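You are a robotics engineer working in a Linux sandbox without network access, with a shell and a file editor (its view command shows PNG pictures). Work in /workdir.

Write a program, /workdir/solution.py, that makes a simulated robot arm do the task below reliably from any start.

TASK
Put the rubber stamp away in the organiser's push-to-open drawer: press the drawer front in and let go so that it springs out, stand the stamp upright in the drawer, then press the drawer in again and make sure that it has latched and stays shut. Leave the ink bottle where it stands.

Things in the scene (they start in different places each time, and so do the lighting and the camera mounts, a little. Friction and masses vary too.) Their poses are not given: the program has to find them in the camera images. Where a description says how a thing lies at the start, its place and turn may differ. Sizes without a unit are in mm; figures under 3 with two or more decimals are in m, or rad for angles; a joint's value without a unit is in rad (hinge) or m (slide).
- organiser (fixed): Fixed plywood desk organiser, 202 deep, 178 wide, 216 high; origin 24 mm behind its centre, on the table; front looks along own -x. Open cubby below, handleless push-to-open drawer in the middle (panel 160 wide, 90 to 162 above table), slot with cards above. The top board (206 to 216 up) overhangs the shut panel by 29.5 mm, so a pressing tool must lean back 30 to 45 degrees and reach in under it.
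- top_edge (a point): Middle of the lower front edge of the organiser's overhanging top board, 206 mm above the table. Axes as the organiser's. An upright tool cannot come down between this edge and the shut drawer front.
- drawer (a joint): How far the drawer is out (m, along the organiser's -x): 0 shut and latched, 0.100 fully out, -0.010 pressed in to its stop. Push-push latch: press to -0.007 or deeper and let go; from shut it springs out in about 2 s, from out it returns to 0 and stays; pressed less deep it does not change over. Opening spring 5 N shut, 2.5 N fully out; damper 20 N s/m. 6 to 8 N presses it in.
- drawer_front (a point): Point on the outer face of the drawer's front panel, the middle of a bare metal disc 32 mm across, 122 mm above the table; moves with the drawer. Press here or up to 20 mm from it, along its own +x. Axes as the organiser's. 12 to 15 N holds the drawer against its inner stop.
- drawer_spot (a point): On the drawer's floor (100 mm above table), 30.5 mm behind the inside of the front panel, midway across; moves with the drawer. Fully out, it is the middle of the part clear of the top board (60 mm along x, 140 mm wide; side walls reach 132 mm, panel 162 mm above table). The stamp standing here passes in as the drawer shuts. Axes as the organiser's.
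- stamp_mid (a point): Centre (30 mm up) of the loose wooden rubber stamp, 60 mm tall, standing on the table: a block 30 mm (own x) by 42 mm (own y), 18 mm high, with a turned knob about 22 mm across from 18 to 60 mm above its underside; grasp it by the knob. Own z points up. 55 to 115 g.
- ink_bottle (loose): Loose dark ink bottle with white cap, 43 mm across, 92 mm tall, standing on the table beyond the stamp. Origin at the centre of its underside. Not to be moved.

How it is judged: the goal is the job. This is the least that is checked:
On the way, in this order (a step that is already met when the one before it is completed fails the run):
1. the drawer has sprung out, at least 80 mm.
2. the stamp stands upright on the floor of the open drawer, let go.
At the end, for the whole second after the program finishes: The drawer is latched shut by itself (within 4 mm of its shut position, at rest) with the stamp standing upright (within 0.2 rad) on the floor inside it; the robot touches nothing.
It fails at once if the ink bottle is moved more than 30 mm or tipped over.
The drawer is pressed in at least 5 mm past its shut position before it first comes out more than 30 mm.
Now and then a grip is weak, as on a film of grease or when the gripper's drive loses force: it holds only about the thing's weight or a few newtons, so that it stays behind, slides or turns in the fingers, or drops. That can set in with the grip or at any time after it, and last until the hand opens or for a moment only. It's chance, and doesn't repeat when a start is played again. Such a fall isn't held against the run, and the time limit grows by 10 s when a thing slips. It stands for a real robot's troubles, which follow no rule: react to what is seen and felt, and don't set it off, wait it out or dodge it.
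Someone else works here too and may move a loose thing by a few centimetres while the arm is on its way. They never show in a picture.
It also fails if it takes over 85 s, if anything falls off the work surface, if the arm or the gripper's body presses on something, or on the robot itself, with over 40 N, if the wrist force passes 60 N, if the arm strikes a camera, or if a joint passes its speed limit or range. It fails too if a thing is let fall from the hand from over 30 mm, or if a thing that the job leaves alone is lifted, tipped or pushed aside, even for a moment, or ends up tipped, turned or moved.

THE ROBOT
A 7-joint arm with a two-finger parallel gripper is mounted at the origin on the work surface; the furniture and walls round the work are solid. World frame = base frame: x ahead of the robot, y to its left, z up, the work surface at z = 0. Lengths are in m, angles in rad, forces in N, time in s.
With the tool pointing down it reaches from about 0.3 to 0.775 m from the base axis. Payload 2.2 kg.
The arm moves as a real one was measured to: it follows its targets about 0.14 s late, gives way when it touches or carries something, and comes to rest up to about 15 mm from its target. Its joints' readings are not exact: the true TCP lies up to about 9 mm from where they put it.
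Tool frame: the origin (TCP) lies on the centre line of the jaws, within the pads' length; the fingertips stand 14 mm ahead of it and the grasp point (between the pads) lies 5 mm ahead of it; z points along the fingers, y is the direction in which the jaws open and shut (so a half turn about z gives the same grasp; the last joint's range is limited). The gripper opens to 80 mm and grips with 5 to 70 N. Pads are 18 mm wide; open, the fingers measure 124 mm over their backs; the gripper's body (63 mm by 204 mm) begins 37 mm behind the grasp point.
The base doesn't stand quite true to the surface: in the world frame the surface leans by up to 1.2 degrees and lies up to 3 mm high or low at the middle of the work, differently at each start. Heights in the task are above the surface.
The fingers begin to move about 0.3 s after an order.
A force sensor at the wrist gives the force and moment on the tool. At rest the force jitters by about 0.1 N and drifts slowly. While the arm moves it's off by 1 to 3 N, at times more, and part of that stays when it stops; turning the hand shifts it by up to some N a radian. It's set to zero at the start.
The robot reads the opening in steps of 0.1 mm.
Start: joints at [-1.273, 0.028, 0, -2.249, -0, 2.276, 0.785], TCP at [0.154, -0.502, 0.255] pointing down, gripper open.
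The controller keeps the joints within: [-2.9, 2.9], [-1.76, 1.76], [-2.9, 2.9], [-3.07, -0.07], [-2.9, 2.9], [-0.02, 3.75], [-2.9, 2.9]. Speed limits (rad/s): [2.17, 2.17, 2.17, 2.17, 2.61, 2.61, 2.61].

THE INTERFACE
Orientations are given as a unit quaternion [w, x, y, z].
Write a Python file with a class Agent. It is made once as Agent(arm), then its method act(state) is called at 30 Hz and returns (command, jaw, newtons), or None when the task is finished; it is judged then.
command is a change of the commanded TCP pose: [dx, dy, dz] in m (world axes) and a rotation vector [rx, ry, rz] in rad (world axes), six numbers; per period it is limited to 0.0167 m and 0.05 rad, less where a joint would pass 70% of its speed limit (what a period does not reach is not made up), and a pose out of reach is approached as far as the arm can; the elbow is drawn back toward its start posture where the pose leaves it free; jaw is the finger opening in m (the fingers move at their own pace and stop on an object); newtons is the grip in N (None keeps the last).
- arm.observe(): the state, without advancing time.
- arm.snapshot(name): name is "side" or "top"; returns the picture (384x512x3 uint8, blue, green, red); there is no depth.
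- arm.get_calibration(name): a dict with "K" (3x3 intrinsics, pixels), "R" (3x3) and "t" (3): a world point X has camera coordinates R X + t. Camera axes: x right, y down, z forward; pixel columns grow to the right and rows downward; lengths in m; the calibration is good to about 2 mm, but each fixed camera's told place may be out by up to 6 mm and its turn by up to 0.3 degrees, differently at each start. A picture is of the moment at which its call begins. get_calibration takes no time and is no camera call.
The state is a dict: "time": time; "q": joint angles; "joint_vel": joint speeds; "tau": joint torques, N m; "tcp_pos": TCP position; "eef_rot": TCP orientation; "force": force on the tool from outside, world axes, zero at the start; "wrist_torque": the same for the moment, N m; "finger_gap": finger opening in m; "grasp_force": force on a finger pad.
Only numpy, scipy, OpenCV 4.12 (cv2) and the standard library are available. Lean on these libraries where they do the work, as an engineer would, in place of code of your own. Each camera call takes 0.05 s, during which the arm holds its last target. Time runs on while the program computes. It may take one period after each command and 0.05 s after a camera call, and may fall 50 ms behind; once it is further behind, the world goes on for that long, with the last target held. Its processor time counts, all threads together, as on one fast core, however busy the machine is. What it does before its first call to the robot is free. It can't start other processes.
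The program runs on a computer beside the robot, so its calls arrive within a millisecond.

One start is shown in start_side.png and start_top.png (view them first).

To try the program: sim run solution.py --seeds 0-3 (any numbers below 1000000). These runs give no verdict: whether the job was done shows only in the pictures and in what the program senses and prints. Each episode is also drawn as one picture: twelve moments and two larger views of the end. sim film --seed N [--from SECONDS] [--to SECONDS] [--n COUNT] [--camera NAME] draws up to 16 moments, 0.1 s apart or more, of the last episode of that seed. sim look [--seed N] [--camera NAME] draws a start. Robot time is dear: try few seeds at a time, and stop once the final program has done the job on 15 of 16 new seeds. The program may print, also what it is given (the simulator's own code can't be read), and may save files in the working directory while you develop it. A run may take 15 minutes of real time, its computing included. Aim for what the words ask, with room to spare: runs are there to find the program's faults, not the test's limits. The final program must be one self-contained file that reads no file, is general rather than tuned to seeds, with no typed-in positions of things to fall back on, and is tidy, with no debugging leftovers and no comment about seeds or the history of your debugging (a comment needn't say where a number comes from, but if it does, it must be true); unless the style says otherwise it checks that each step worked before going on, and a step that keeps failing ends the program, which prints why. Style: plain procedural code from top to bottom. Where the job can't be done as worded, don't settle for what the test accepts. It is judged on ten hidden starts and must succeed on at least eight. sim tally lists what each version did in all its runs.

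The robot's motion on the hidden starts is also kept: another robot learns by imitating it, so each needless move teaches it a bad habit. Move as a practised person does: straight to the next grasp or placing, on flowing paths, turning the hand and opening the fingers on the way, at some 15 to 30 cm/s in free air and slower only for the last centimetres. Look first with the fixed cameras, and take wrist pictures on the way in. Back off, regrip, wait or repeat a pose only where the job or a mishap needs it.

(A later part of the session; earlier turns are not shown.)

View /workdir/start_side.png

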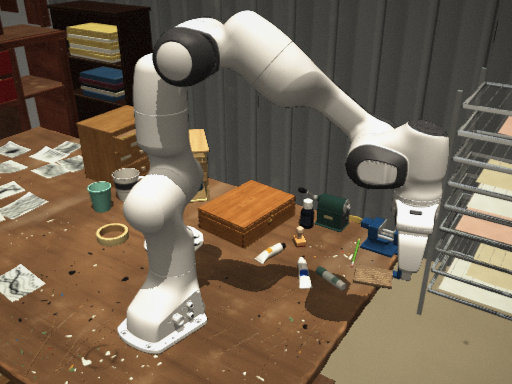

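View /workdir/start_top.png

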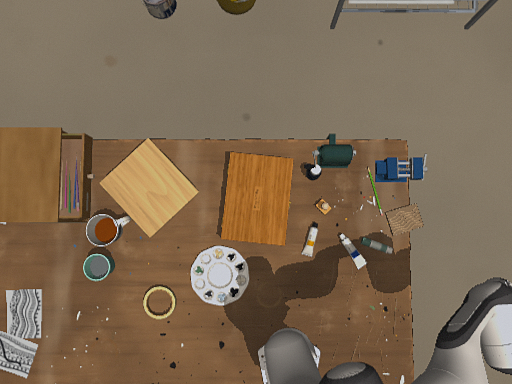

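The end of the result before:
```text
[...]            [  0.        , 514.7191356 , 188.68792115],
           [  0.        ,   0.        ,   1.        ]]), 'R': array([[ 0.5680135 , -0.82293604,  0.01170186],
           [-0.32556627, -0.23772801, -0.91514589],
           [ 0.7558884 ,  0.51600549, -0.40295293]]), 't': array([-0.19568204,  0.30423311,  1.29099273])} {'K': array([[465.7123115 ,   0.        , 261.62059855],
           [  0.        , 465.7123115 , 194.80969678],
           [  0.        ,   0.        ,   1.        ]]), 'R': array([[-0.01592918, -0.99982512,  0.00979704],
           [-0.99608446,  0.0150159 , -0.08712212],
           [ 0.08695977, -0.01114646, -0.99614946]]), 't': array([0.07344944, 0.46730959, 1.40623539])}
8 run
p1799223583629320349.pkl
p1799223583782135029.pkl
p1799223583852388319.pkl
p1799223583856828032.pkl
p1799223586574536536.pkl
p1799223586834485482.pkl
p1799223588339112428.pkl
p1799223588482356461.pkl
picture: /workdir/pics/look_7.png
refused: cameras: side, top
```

```bash
cd /workdir; cat > mos.py <<'E'
import pickle,glob,cv2,numpy as np,os
tx=[-0.18262229,-0.19496152,-0.1767014,-0.19348345,-0.20380263,-0.17035834,-0.18051639,-0.19568204]
for f in glob.glob('data/p1*.pkl'):
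    d=pickle.load(open(f,'rb')); i=int(np.argmin(np.abs(np.array(tx)-d['side'][1]['t'][0]))); os.rename(f,'data/s%d.pkl'%i)
D=[pickle.load(open('data/s%d.pkl'%i,'rb')) for i in range(8)]
up=lambda im,k:cv2.resize(im,None,fx=k,fy=k,interpolation=cv2.INTER_CUBIC)
T=[up(d['top'][0][110:290,70:400],2.5) for d in D]
cv2.imwrite('pics/m_top.png',np.vstack([np.hstack(T[i:i+2]) for i in range(0,8,2)]))
T=[up(d['side'][0][110:290,150:400],3) for d in D]
cv2.imwrite('pics/m_side.png',np.vstack([np.hstack(T[i:i+2]) for i in range(0,8,2)]))
for n in('side','top'):
    c=D[0][n][1];print(-c['R'].T@c['t'])
E
python3 mos.py
```

View /workdir/pics/m_top.png

View /workdir/pics/m_side.png

```text
[-0.75953908 -0.73187327  0.82441811]
[0.35727223 0.09110466 1.45105704]
```

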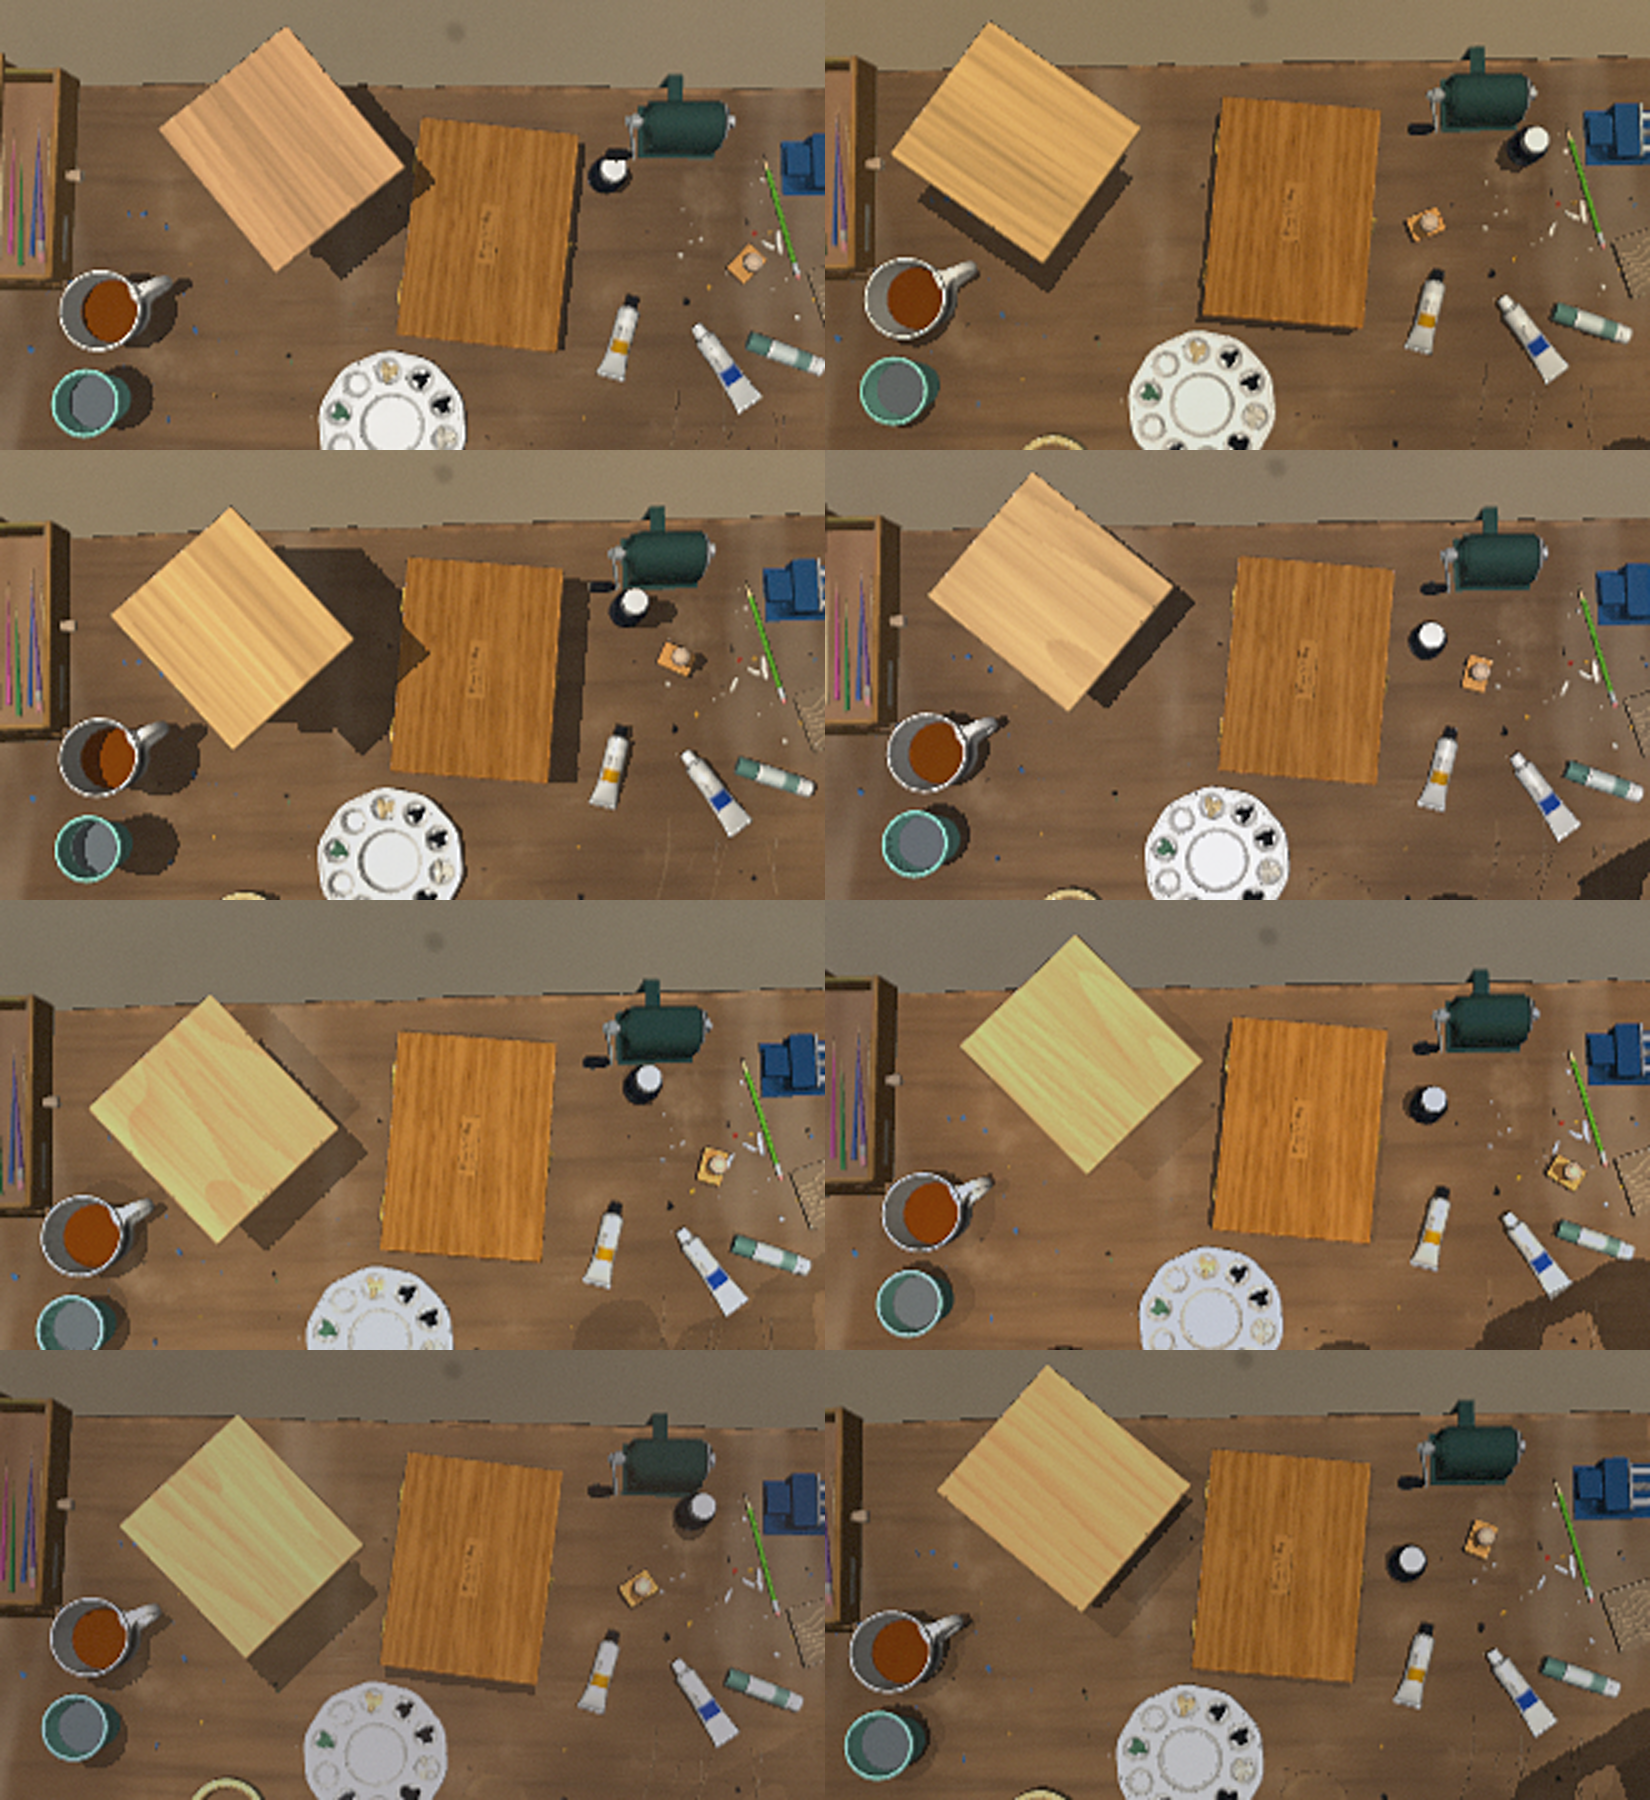

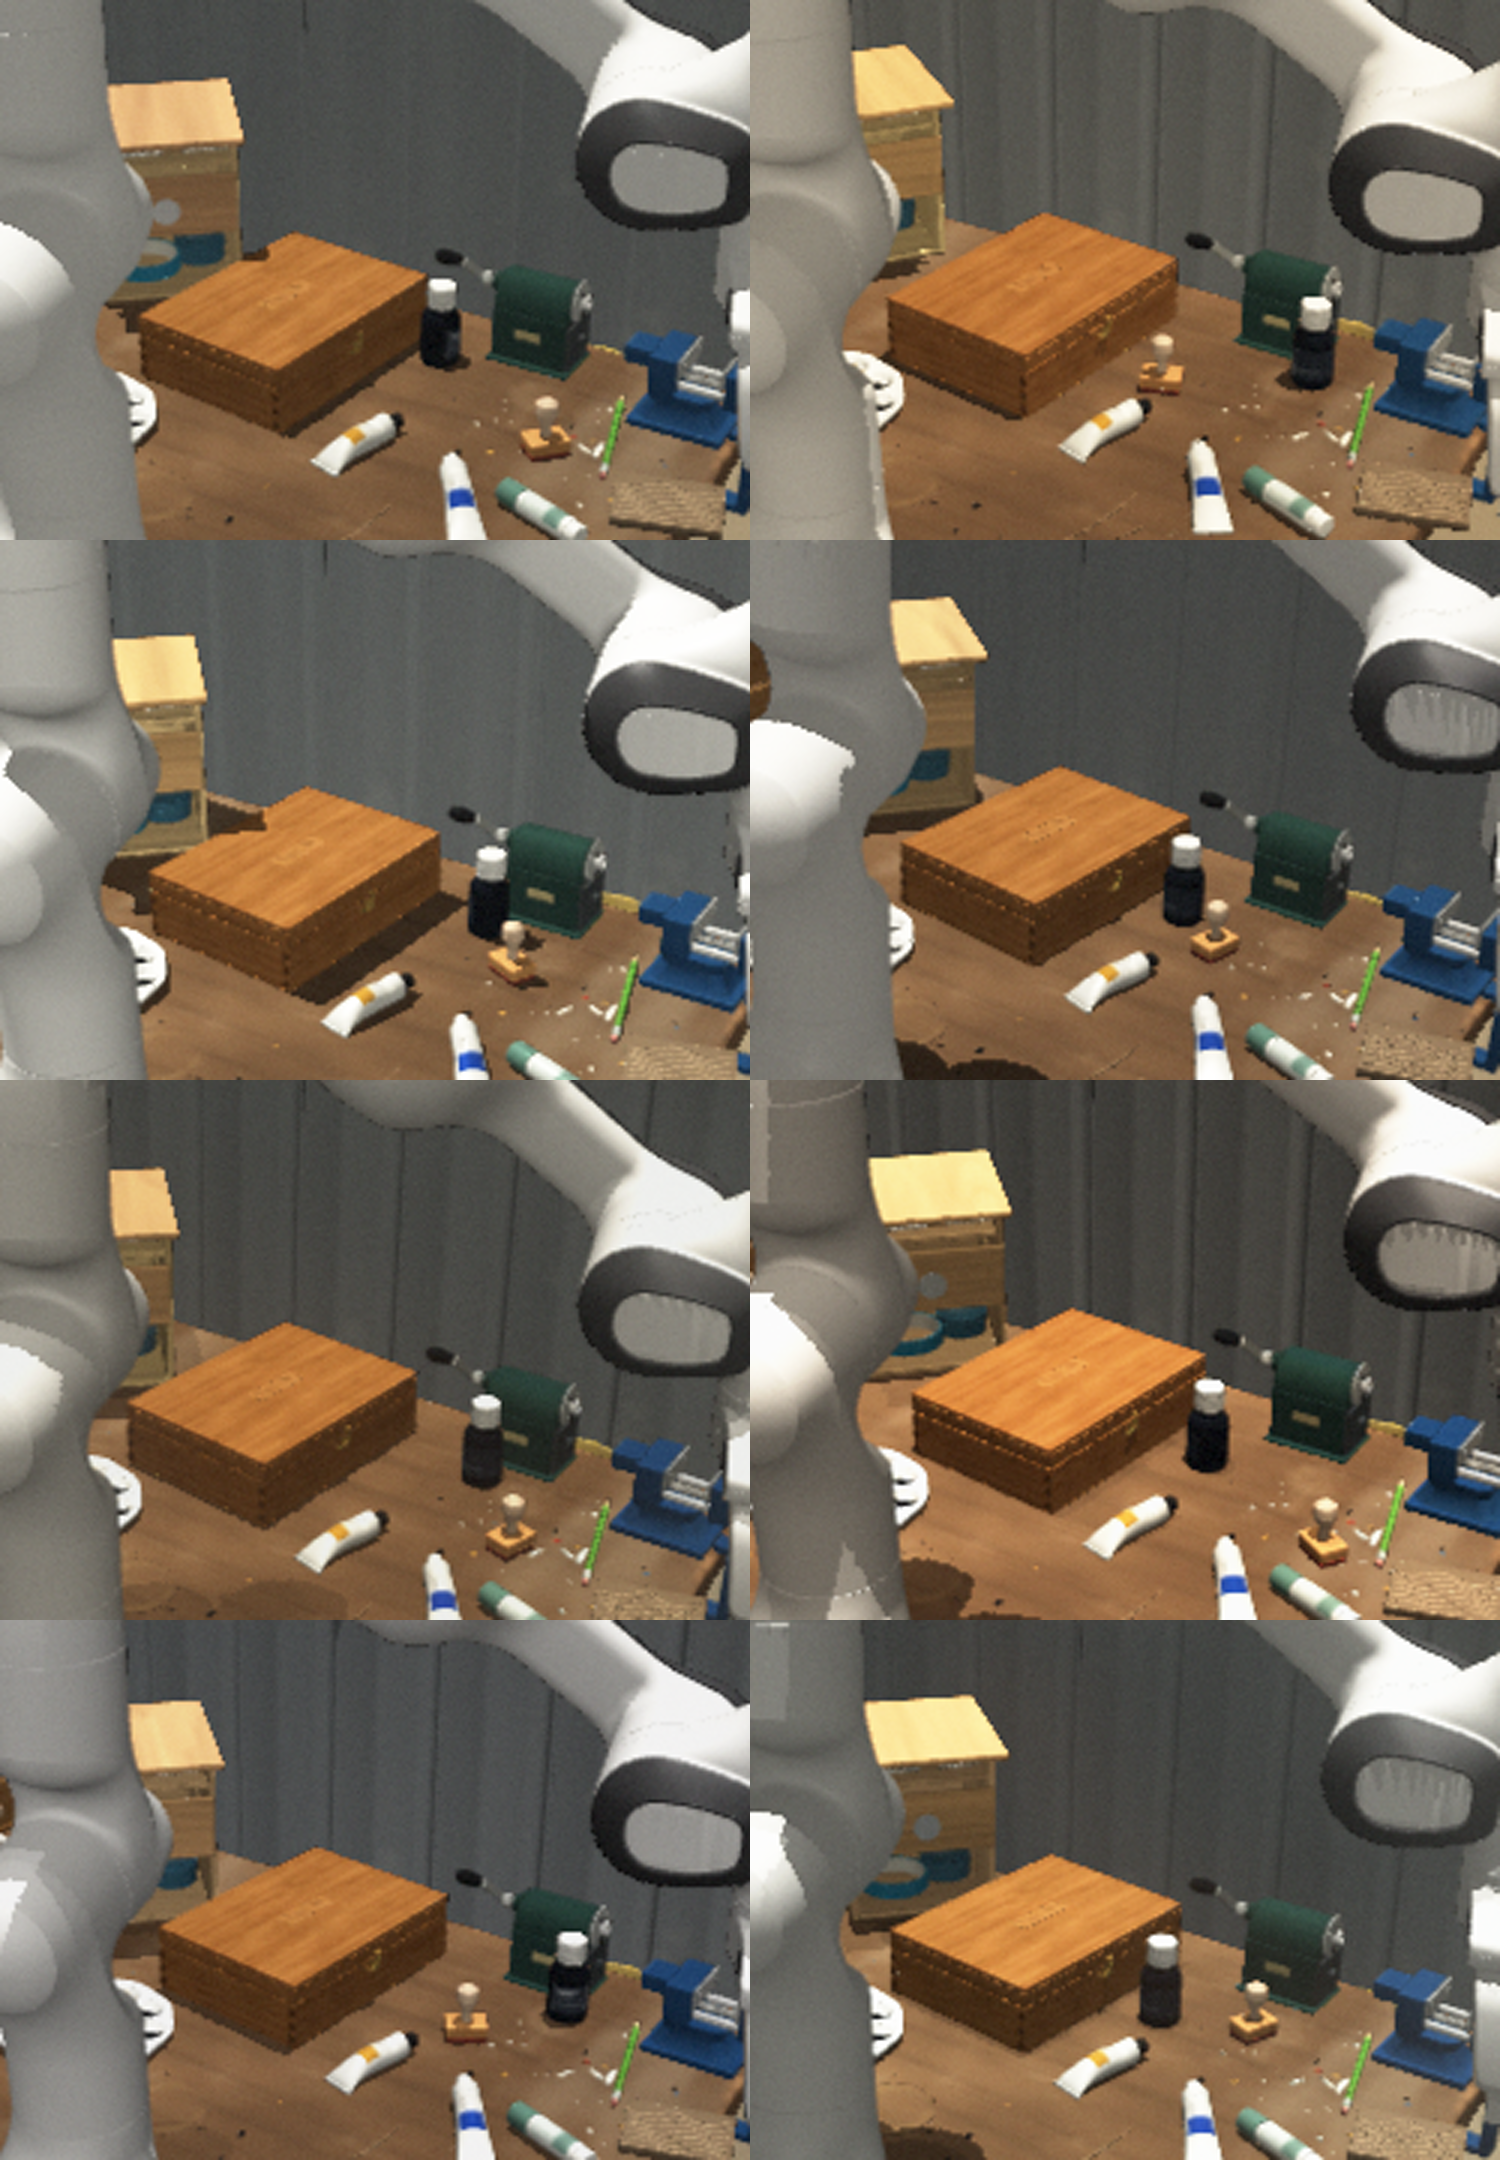

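```bash
cd /workdir; cat > g.py <<'E'
import pickle,glob,cv2,numpy as np
D=[pickle.load(open('data/s%d.pkl'%i,'rb')) for i in range(8)]
def proj(c,X):
    p=(np.atleast_2d(X)@c['R'].T+c['t'])@c['K'].T; return p[:,:2]/p[:,2:]
def back(c,uv,z):
    d=np.c_[np.atleast_2d(uv),np.ones(len(np.atleast_2d(uv)))]@np.linalg.inv(c['K']).T@c['R']; o=-c['R'].T@c['t']
    return o+d*((z-o[2])/d[:,2:])
def tri(cs,uvs):
    A=np.zeros((3,3));b=np.zeros(3)
    for c,uv in zip(cs,uvs):
        d=c['R'].T@np.linalg.inv(c['K'])@np.r_[uv,1];d/=np.linalg.norm(d);P=np.eye(3)-np.outer(d,d);A+=P;b+=P@(-c['R'].T@c['t'])
    return np.linalg.solve(A,b)
up=lambda im,k:cv2.resize(im,None,fx=k,fy=k,interpolation=cv2.INTER_CUBIC)
def crop(im,uv,r,k,nn=False):
    u,v=np.round(uv).astype(int); im=cv2.copyMakeBorder(im,r,r,r,r,0)
    return cv2.resize(im[v:v+2*r,u:u+2*r],None,fx=k,fy=k,interpolation=cv2.INTER_NEAREST if nn else cv2.INTER_CUBIC)
E
cat > a.py <<'E'
from g import *
np.set_printoptions(precision=3,suppress=True)
T=lambda i,x,y:np.array([(x-825*(i%2))/2.5+70-.3,(y-450*(i//2))/2.5+110-.3])
S=lambda i,x,y:np.array([(x-750*(i%2))/3+150-.33,(y-540*(i//2))/3+110-.33])
kt=[(752,262),(1428,222),(681,656),(1480,671),(718,1164),(1572,1170),(642,1586),(1486,1537)]
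ks=[(546,408),(1163,346),(513,931),(1218,911),(513,1504),(1325,1508),(467,1994),(1257,1992)]
bt=[(614,170),(1536,139),(635,601),(1432,635),(649,1078),(1433,1099),(702,1506),(1412,1558)]
rows=[[],[]]
for i,d in enumerate(D):
    k=tri([d['top'][1],d['side'][1]],[T(i,*kt[i]),S(i,*ks[i])]);b=back(d['top'][1],T(i,*bt[i]),.092)[0]
    print(k,b,np.linalg.norm((b-k)[:2]))
    rows[0].append(crop(d['top'][0],T(i,*kt[i]),16,12,True));rows[1].append(crop(d['side'][0],S(i,*ks[i])+[0,7],16,12,True))
cv2.imwrite('pics/z.png',np.vstack([np.hstack(rows[0][:4]),np.hstack(rows[1][:4]),np.hstack(rows[0][4:]),np.hstack(rows[1][4:])]))
C=[d['top'][1],d['side'][1]]
d=D[0];C=[d['top'][1],d['side'][1]]
for a,b in [((558,351),(272,373)),((577,135),(430,275)),((398,335),(141,316)),((420,118),(296,233)),((617,154),(449,257)),((680,125),(545,275))]: print(tri(C,[T(0,*a),S(0,*b)]))
for i,cs in {0:[(288,26),(404,167),(276,272),(159,129)],1:[(990,20),(1141,128),(1044,265),(891,154)],4:[(210,994),(338,1128),(217,1244),(89,1108)]}.items():
    P=back(D[i]['top'][1],np.array([T(i,*c) for c in cs]),.216);print(P,np.linalg.norm(P-np.roll(P,1,0),axis=1))
E
python3 a.py
```

View /workdir/pics/z.png

```text
[ 0.431 -0.222  0.04 ] [ 0.538 -0.053  0.092] 0.19960433135744707
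[ 0.447 -0.068  0.042] [ 0.536 -0.184  0.092] 0.1465709569297245
[ 0.474 -0.151  0.052] [ 0.539 -0.096  0.092] 0.08567934766978363
[ 0.456 -0.121  0.045] [ 0.496 -0.06   0.092] 0.07348776749229502
[ 0.426 -0.202  0.052] [ 0.527 -0.116  0.092] 0.13257966933142326
[ 0.404 -0.236  0.047] [ 0.49  -0.065  0.092] 0.19101938636012117
[ 0.445 -0.115  0.058] [ 0.541 -0.181  0.092] 0.11674694616020169
[ 0.492 -0.15   0.047] [ 0.466 -0.058  0.092] 0.09588883683869447
[0.322 0.017 0.065]
[ 0.583 -0.011  0.065]
[0.343 0.202 0.07 ]
[0.604 0.178 0.065]
[ 0.553 -0.053  0.11 ]
[ 0.595 -0.136  0.089]
[[0.678 0.311 0.216]
 [0.524 0.184 0.216]
 [0.412 0.319 0.216]
 [0.565 0.448 0.216]] [0.178 0.2   0.176 0.201]
[[0.659 0.42  0.216]
 [0.541 0.261 0.216]
 [0.398 0.364 0.216]
 [0.518 0.525 0.216]] [0.176 0.199 0.177 0.201]
[[0.618 0.368 0.216]
 [0.47  0.235 0.216]
 [0.353 0.364 0.216]
 [0.5   0.497 0.216]] [0.175 0.199 0.175 0.198]
```

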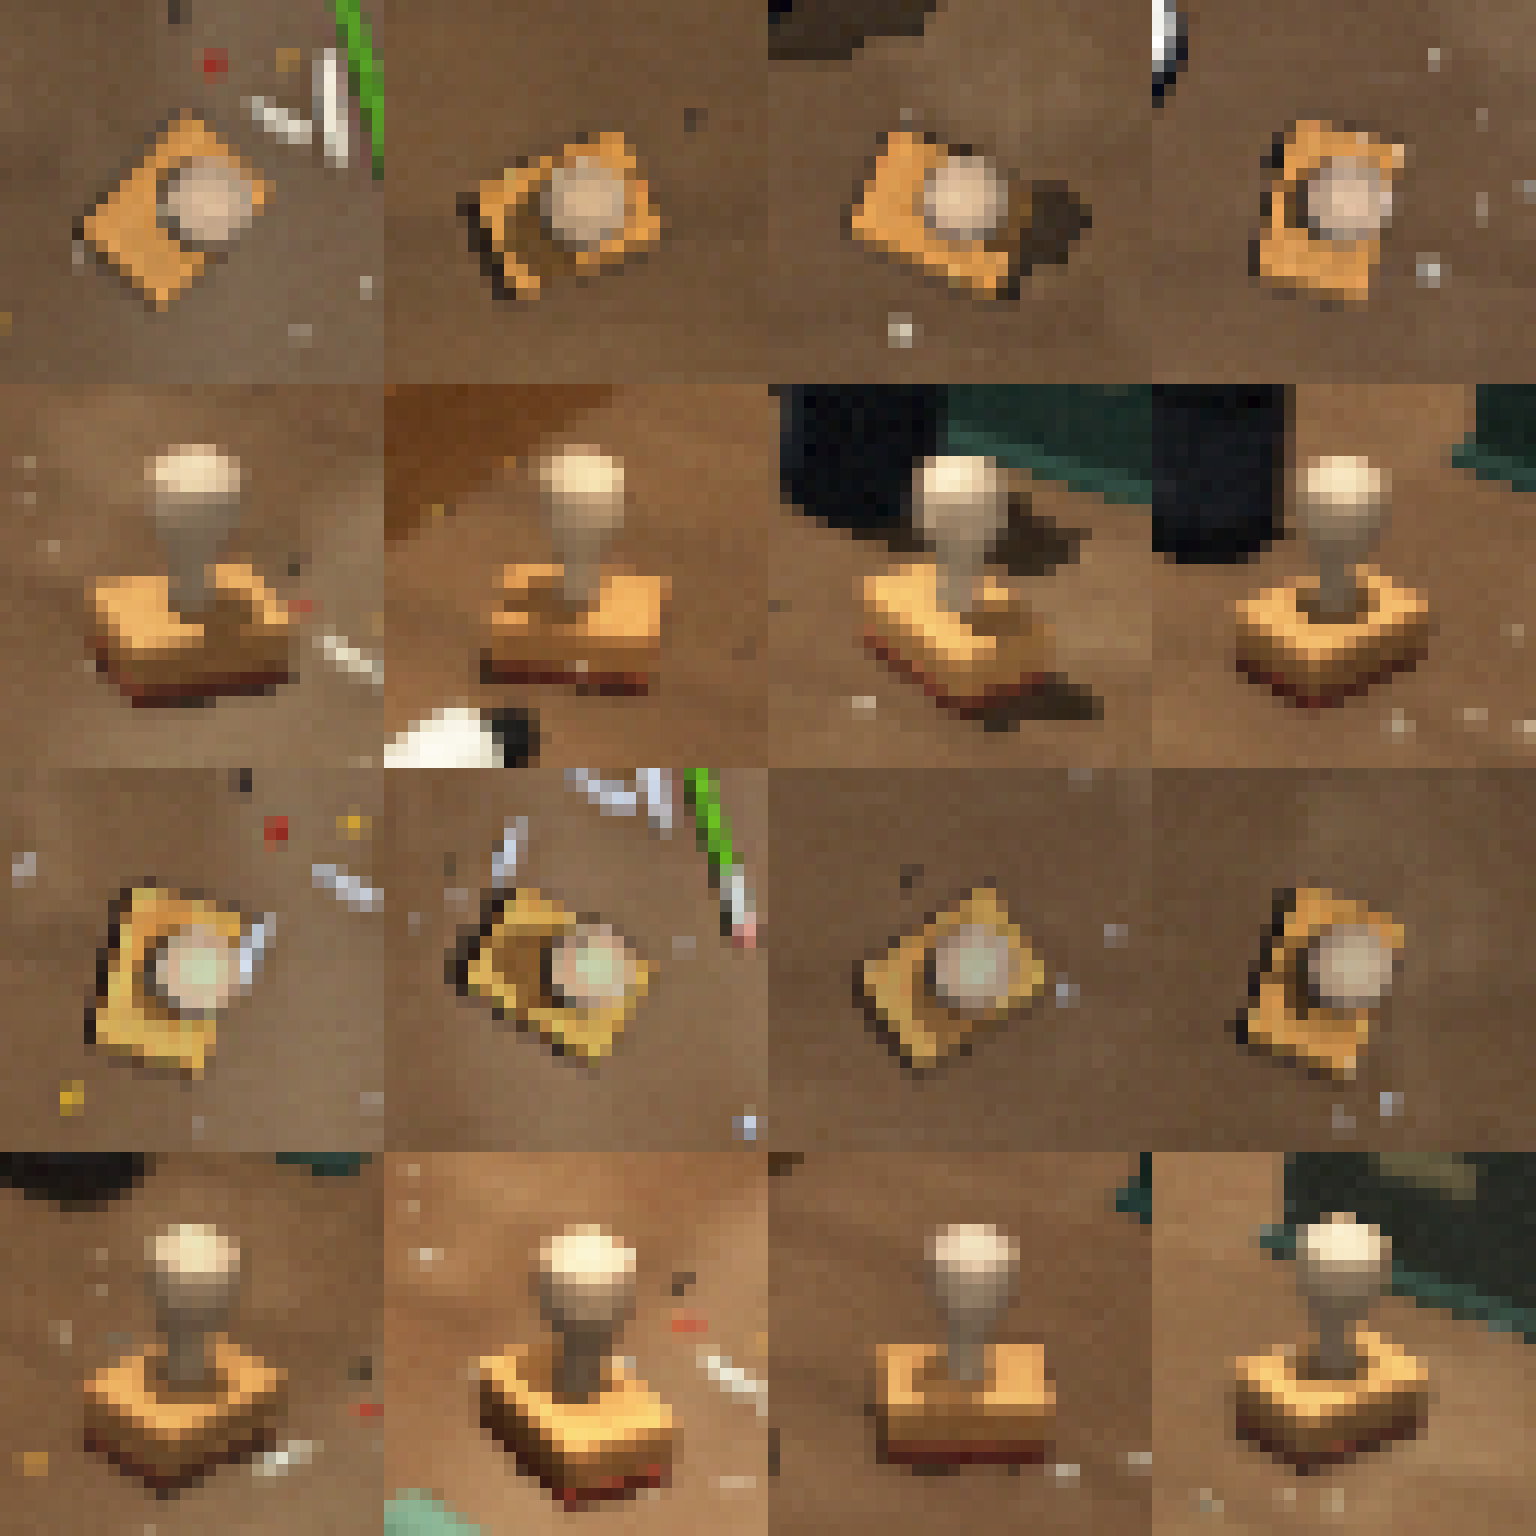

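```bash
cd /workdir; cat > a.py <<'E'
from g import *
def chroma(im):
    f=im.astype(np.float32)+4
    return (f[...,2]-f[...,0])/(f[...,2]+f[...,0])
rows=[]
for i in (0,1,4,5):
    d=D[i]
    a=chroma(d['top'][0])[130:270,130:400];b=chroma(d['side'][0])[160:300,170:400]
    rows.append(np.hstack([a,b]))
im=np.clip((np.vstack(rows)+0.1)/0.9*255,0,255).astype(np.uint8)
cv2.imwrite('pics/z.png',cv2.applyColorMap(cv2.resize(im,None,fx=3,fy=3,interpolation=cv2.INTER_NEAREST),cv2.COLORMAP_TURBO))
for d in D:
    t=d['top'][0]; print(np.median(t[230:330,150:400].reshape(-1,3),0), t[180:190,150:160].mean((0,1)).round(), t[190:200,245:250].mean((0,1)).round(), t[20:60,100:300].std((0,1)).round(1))
E
python3 a.py
```

View /workdir/pics/z.png

```text
[ 63.  89. 117.] [ 99. 145. 190.] [ 45. 101. 153.] [4.7 6.8 8.1]
[ 56.  85. 114.] [ 89. 151. 197.] [ 40.  99. 155.] [2.  1.8 1.8]
[ 62.  90. 120.] [115. 185. 227.] [ 43. 103. 160.] [5.4 7.9 9.5]
[ 64.  89. 117.] [123. 184. 226.] [ 46. 102. 157.] [2.3 2.7 3.1]
[ 66.  98. 130.] [112. 173. 201.] [ 44. 110. 170.] [11.9 13.7 15.3]
[ 63.  95. 129.] [117. 184. 196.] [ 42. 109. 174.] [11.8 13.3 14.5]
[ 61.  85. 111.] [108. 159. 177.] [ 47. 102. 155.] [2.  1.9 1.8]
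[ 56.  81. 107.] [ 97. 154. 189.] [ 42.  98. 151.] [1.9 1.8 1.7]
```

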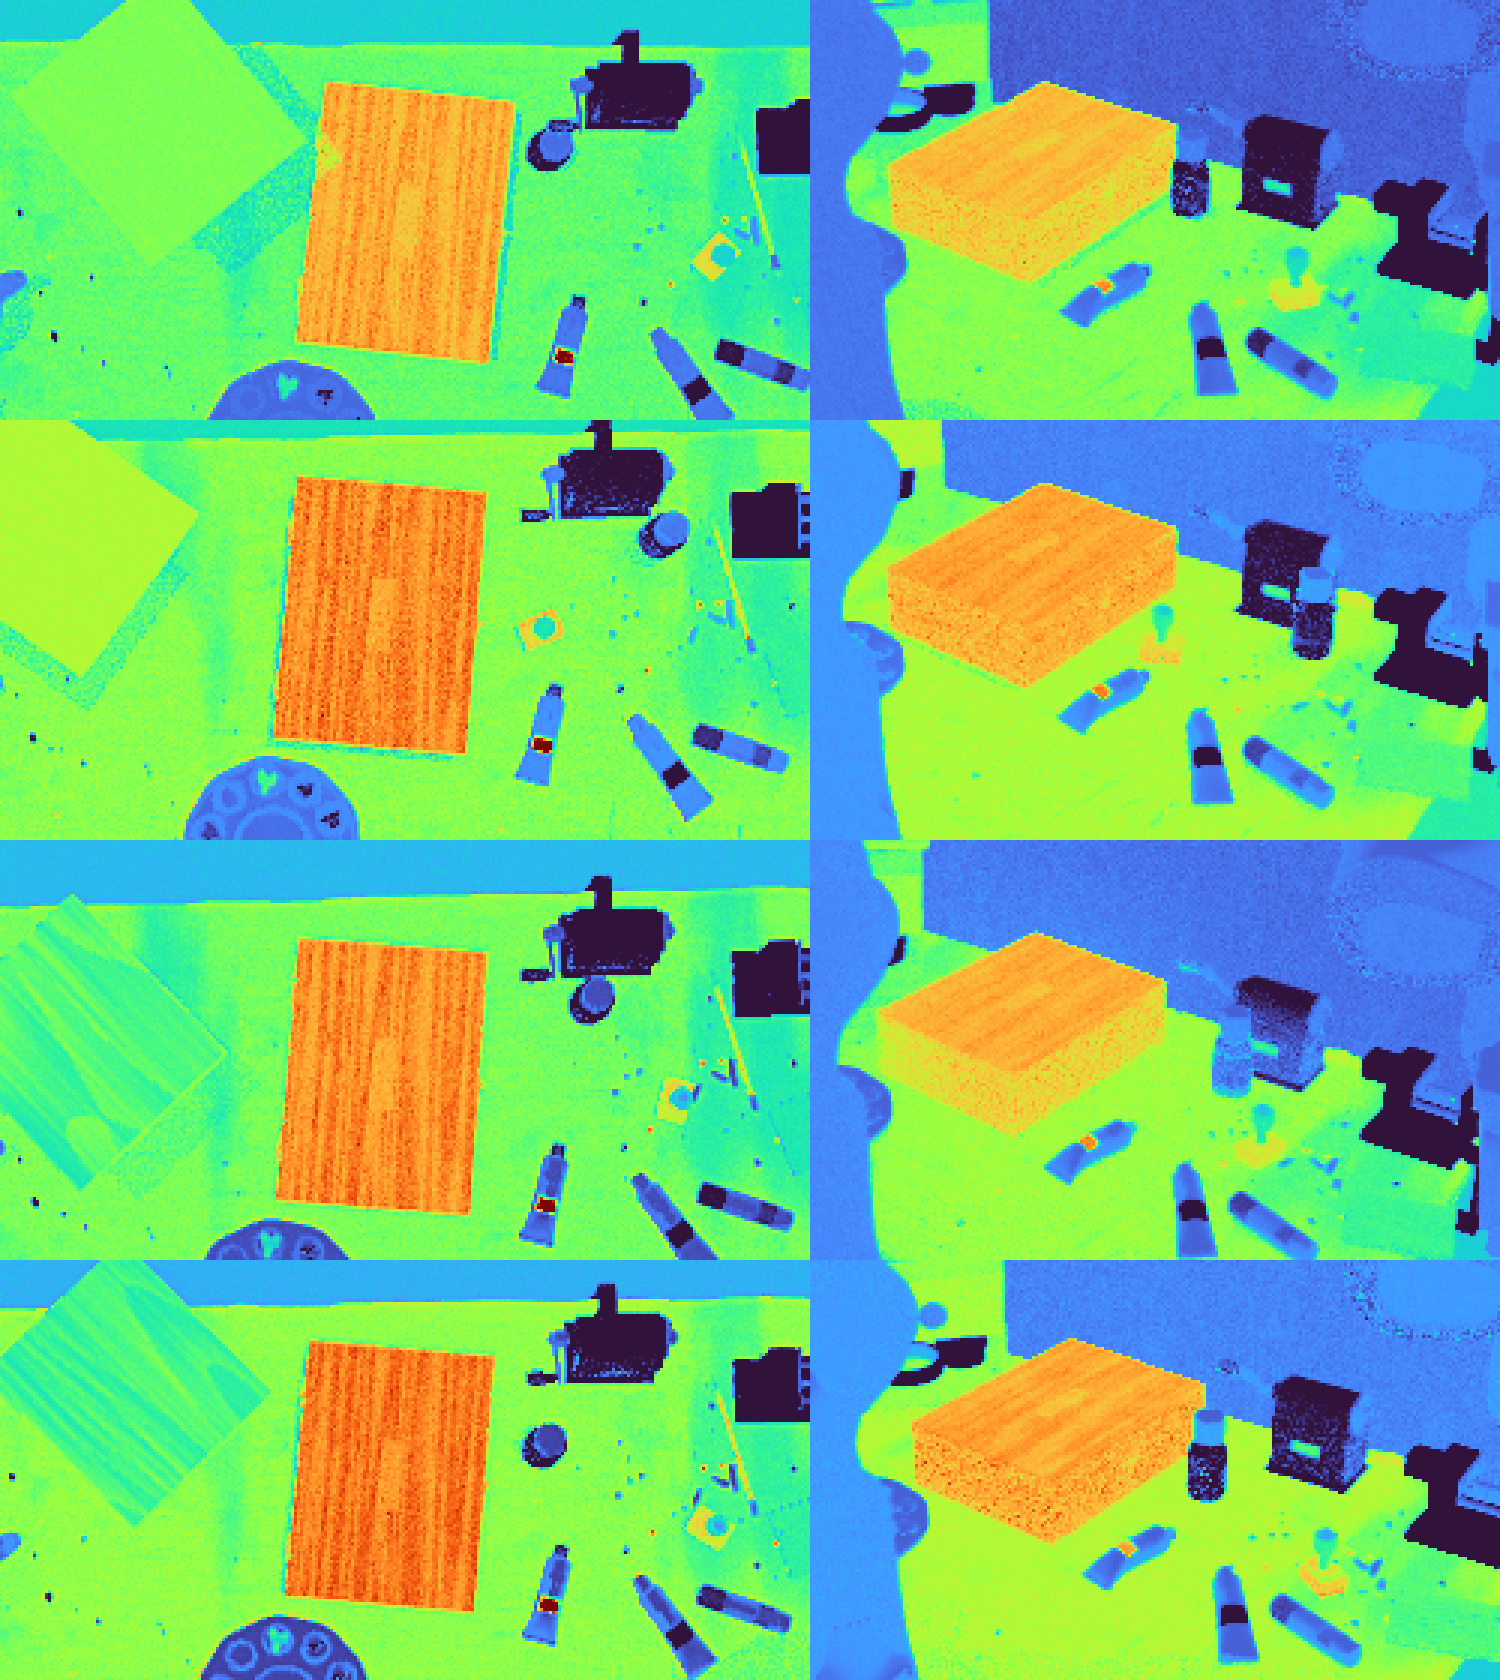

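```bash
cd /workdir; cat > vis.py <<'E'
from itertools import product
from types import SimpleNamespace

import cv2
import numpy as np
from scipy.optimize import least_squares
from scipy.spatial.transform import Rotation

cv2.setNumThreads(1)
BOARD_DEPTH, BOARD_WIDTH, BOARD_TOP = 0.202, 0.178, 0.216
BLOCK = np.array(list(product((-0.015, 0.015), (-0.021, 0.021), (0.0, 0.018))))
KNOB = np.array([(0.022, 0.006), (0.027, 0.006), (0.032, 0.0065), (0.039, 0.0085), (0.046, 0.011), (0.049, 0.0112)])

def make_view(image, cal):
    f = image.astype(np.float32) + 4
    warm = (f[..., 2] - f[..., 0]) / (f[..., 2] + f[..., 0])
    return SimpleNamespace(image=image, warm=warm, K=cal["K"], R=cal["R"], t=cal["t"], eye=-cal["R"].T @ cal["t"])

def project(view, points):
    p = (points @ view.R.T + view.t) @ view.K.T
    return p[..., :2] / p[..., 2:]

def at_height(view, pixels, z):
    pixels = np.asarray(pixels, float)
    rays = np.concatenate([pixels, np.ones_like(pixels[..., :1])], -1) @ np.linalg.inv(view.K).T @ view.R
    return view.eye + rays * (z - view.eye[2]) / rays[..., 2:]

def find_organiser(top):
    green = cv2.GaussianBlur(top.image[..., 1], (3, 3), 0)
    best = None
    for level in range(90, 210, 8):
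        mask = cv2.morphologyEx(((green > level) & (top.warm > 0.12)).astype(np.uint8), cv2.MORPH_OPEN, np.ones((5, 5), np.uint8))
        for contour in cv2.findContours(mask, cv2.RETR_EXTERNAL, cv2.CHAIN_APPROX_SIMPLE)[0]:
            if cv2.contourArea(contour) < 2000:
                continue
            outline = at_height(top, contour[:, 0], BOARD_TOP)[:, :2].astype(np.float32)
            centre, size, angle = cv2.minAreaRect(outline)
            misfit = abs(max(size) - BOARD_DEPTH) + abs(min(size) - BOARD_WIDTH) + 0.2 * (1 - cv2.contourArea(outline) / np.prod(size))
            if best is None or misfit < best[0]:
                best = misfit, np.array(centre), np.radians(angle + 90 * (size[1] > size[0]))
    misfit, centre, yaw = best
    if centre @ (np.cos(yaw), np.sin(yaw)) < 0:
        yaw += np.pi
    return misfit, centre, (yaw + np.pi) % (2 * np.pi) - np.pi

def cover(pixels, corners):
    hull = corners[cv2.convexHull(corners.astype(np.float32), returnPoints=False)[:, 0]]
    edges = np.roll(hull, -1, 0) - hull
    normals = edges[:, ::-1] * (1, -1) / np.linalg.norm(edges, axis=1)[:, None]
    return np.clip(0.5 - (normals @ pixels.T - (normals * hull).sum(1)[:, None]).max(0) / 1.4, 0, 1)

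def draw_stamp(view, pixels, base, rot):
    block = cover(pixels, project(view, base + BLOCK @ rot.T))
    centres = project(view, base + KNOB[:, :1] * rot[:, 2])
    radii = KNOB[:, 1:] * view.K[0, 0] / (view.R[2] @ base + view.t[2])
    outside = np.hypot(pixels[:, 0] - centres[:, :1], pixels[:, 1] - centres[:, 1:]) - radii
    knob = np.clip(0.5 - outside.min(0) / 1.4, 0, 1)
    if (view.eye - base) @ rot[:, 2] > 0:
        return block * (1 - knob), knob
    return block, knob * (1 - block)

def yawrot(a):
    c,s=np.cos(a),np.sin(a); return np.array([[c,-s,0],[s,c,0],[0,0,1]])

def fit_stamp(views, base, yaw):
    patches=[]
    for v in views:
        c=np.round(project(v, base+(0,0,.025))).astype(int)
        px=np.mgrid[-15:16,-15:16].reshape(2,-1).T+c
        bg=cv2.medianBlur(np.clip(v.warm[c[1]-30:c[1]+31,c[0]-30:c[0]+31]*200+60,0,255).astype(np.uint8),29)
        bg=(bg[15:46,15:46].T.ravel()-60.)/200
        patches.append((px.astype(float), v.warm[px[:,1],px[:,0]], bg))
    def res(p):
        out=[]
        for i,(v,(px,w,bg)) in enumerate(zip(views,patches)):
            b=p[:3]+ (p[4]*v.R[0] if i else 0)
            bl,kn=draw_stamp(v,px,b,yawrot(p[3]))
            out.append(bg*(1-bl-kn)+bl*p[5+2*i]+kn*p[6+2*i]-w)
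        return np.concatenate(out)
    s=least_squares(res,np.r_[base,yaw,0,.5,.2,.5,.2],x_scale=[.003]*3+[.2,.003]+[.05]*4,loss='soft_l1',f_scale=.04,max_nfev=15,ftol=1e-4)
    return s
E
cat > a.py <<'E'
from g import *
from vis import *
import time
np.set_printoptions(precision=4,suppress=True,linewidth=150)
rows=[]
for d in D:
    top,side=make_view(*d['top']),make_view(*d['side'])
    t=time.time();print(find_organiser(top),time.time()-t)
    u=np.clip(top.warm*200+60,0,255).astype(np.uint8)
    m=(u.astype(int)-cv2.medianBlur(u,31)>20).astype(np.uint8)
    m=cv2.morphologyEx(m,cv2.MORPH_CLOSE,np.ones((3,3),np.uint8))
    n,l,st,c=cv2.connectedComponentsWithStats(m)
    for i in range(1,n):
        p=at_height(top,c[i],.018)
        if 40<st[i,4]<220 and max(st[i,2:4])<22 and .3<np.hypot(*p[:2])<.78:
            t=time.time()
            ss=[fit_stamp([top,side],p*(1,1,0),y) for y in (0,1.05,2.1)]
            s=min(ss,key=lambda s:s.cost);print('  ',st[i],s.x,[round(s.cost,3) for s in ss],s.nfev,time.time()-t)
E
OMP_NUM_THREADS=1 python3 a.py
```

```text
(np.float64(0.010518515602961909), array([0.5472, 0.3169]), np.float64(0.6980903552218081)) 0.016491413116455078
   [236 157  15  17 111] [ 0.5882  0.1644  0.0159  1.4208 -0.0063  0.533   0.5251  0.5036  0.5089] [np.float64(1.221), np.float64(1.183), np.float64(1.181)] 15 0.12142229080200195
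   [286 162  16  15  96] [ 0.572   0.0018  0.0163  1.8323 -0.0082  0.521   0.5237  0.4705  0.4855] [np.float64(4.365), np.float64(4.246), np.float64(4.201)] 12 0.10428690910339355
   [404 183  13  21  52] [ 0.5007 -0.3629  0.0167  0.8719 -0.0043  0.2436  0.1575 -0.4602 -0.0379] [np.float64(8.319), np.float64(7.803), np.float64(8.192)] 15 0.12424612045288086
   [361 208  13  16  78] [ 0.4331 -0.2258 -0.0089  0.8065 -0.007   0.4276  0.1502  0.4116  0.181 ] [np.float64(1.003), np.float64(0.993), np.float64(1.433)] 12 0.12065625190734863
   [229 225  14  20  98] [ 0.3574  0.1852 -0.0045 -0.0979 -0.0029  0.5353  0.5185  0.474   0.4839] [np.float64(1.652), np.float64(1.68), np.float64(1.68)] 15 0.1182091236114502
   [280 236  14  15  98] [ 0.3457  0.0238 -0.0034  1.4622 -0.0073  0.5345  0.5098  0.4654  0.4669] [np.float64(0.666), np.float64(0.638), np.float64(0.638)] 12 0.09821414947509766
Traceback (most recent call last):
  File "/workdir/a.py", line 17, in <module>
    ss=[fit_stamp([top,side],p*(1,1,0),y) for y in (0,1.05,2.1)]
        ~~~~~~~~~^^^^^^^^^^^^^^^^^^^^^^^^
  File "/workdir/vis.py", line 70, in fit_stamp
    bg=cv2.medianBlur(np.clip(v.warm[c[1]-30:c[1]+31,c[0]-30:c[0]+31]*200+60,0,255).astype(np.uint8),29)
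cv2.error: OpenCV(4.12.0) /io/opencv/modules/imgproc/src/median_blur.dispatch.cpp:190: error: (-215:Assertion failed) !_src0.empty() in function 'medianBlur'
```

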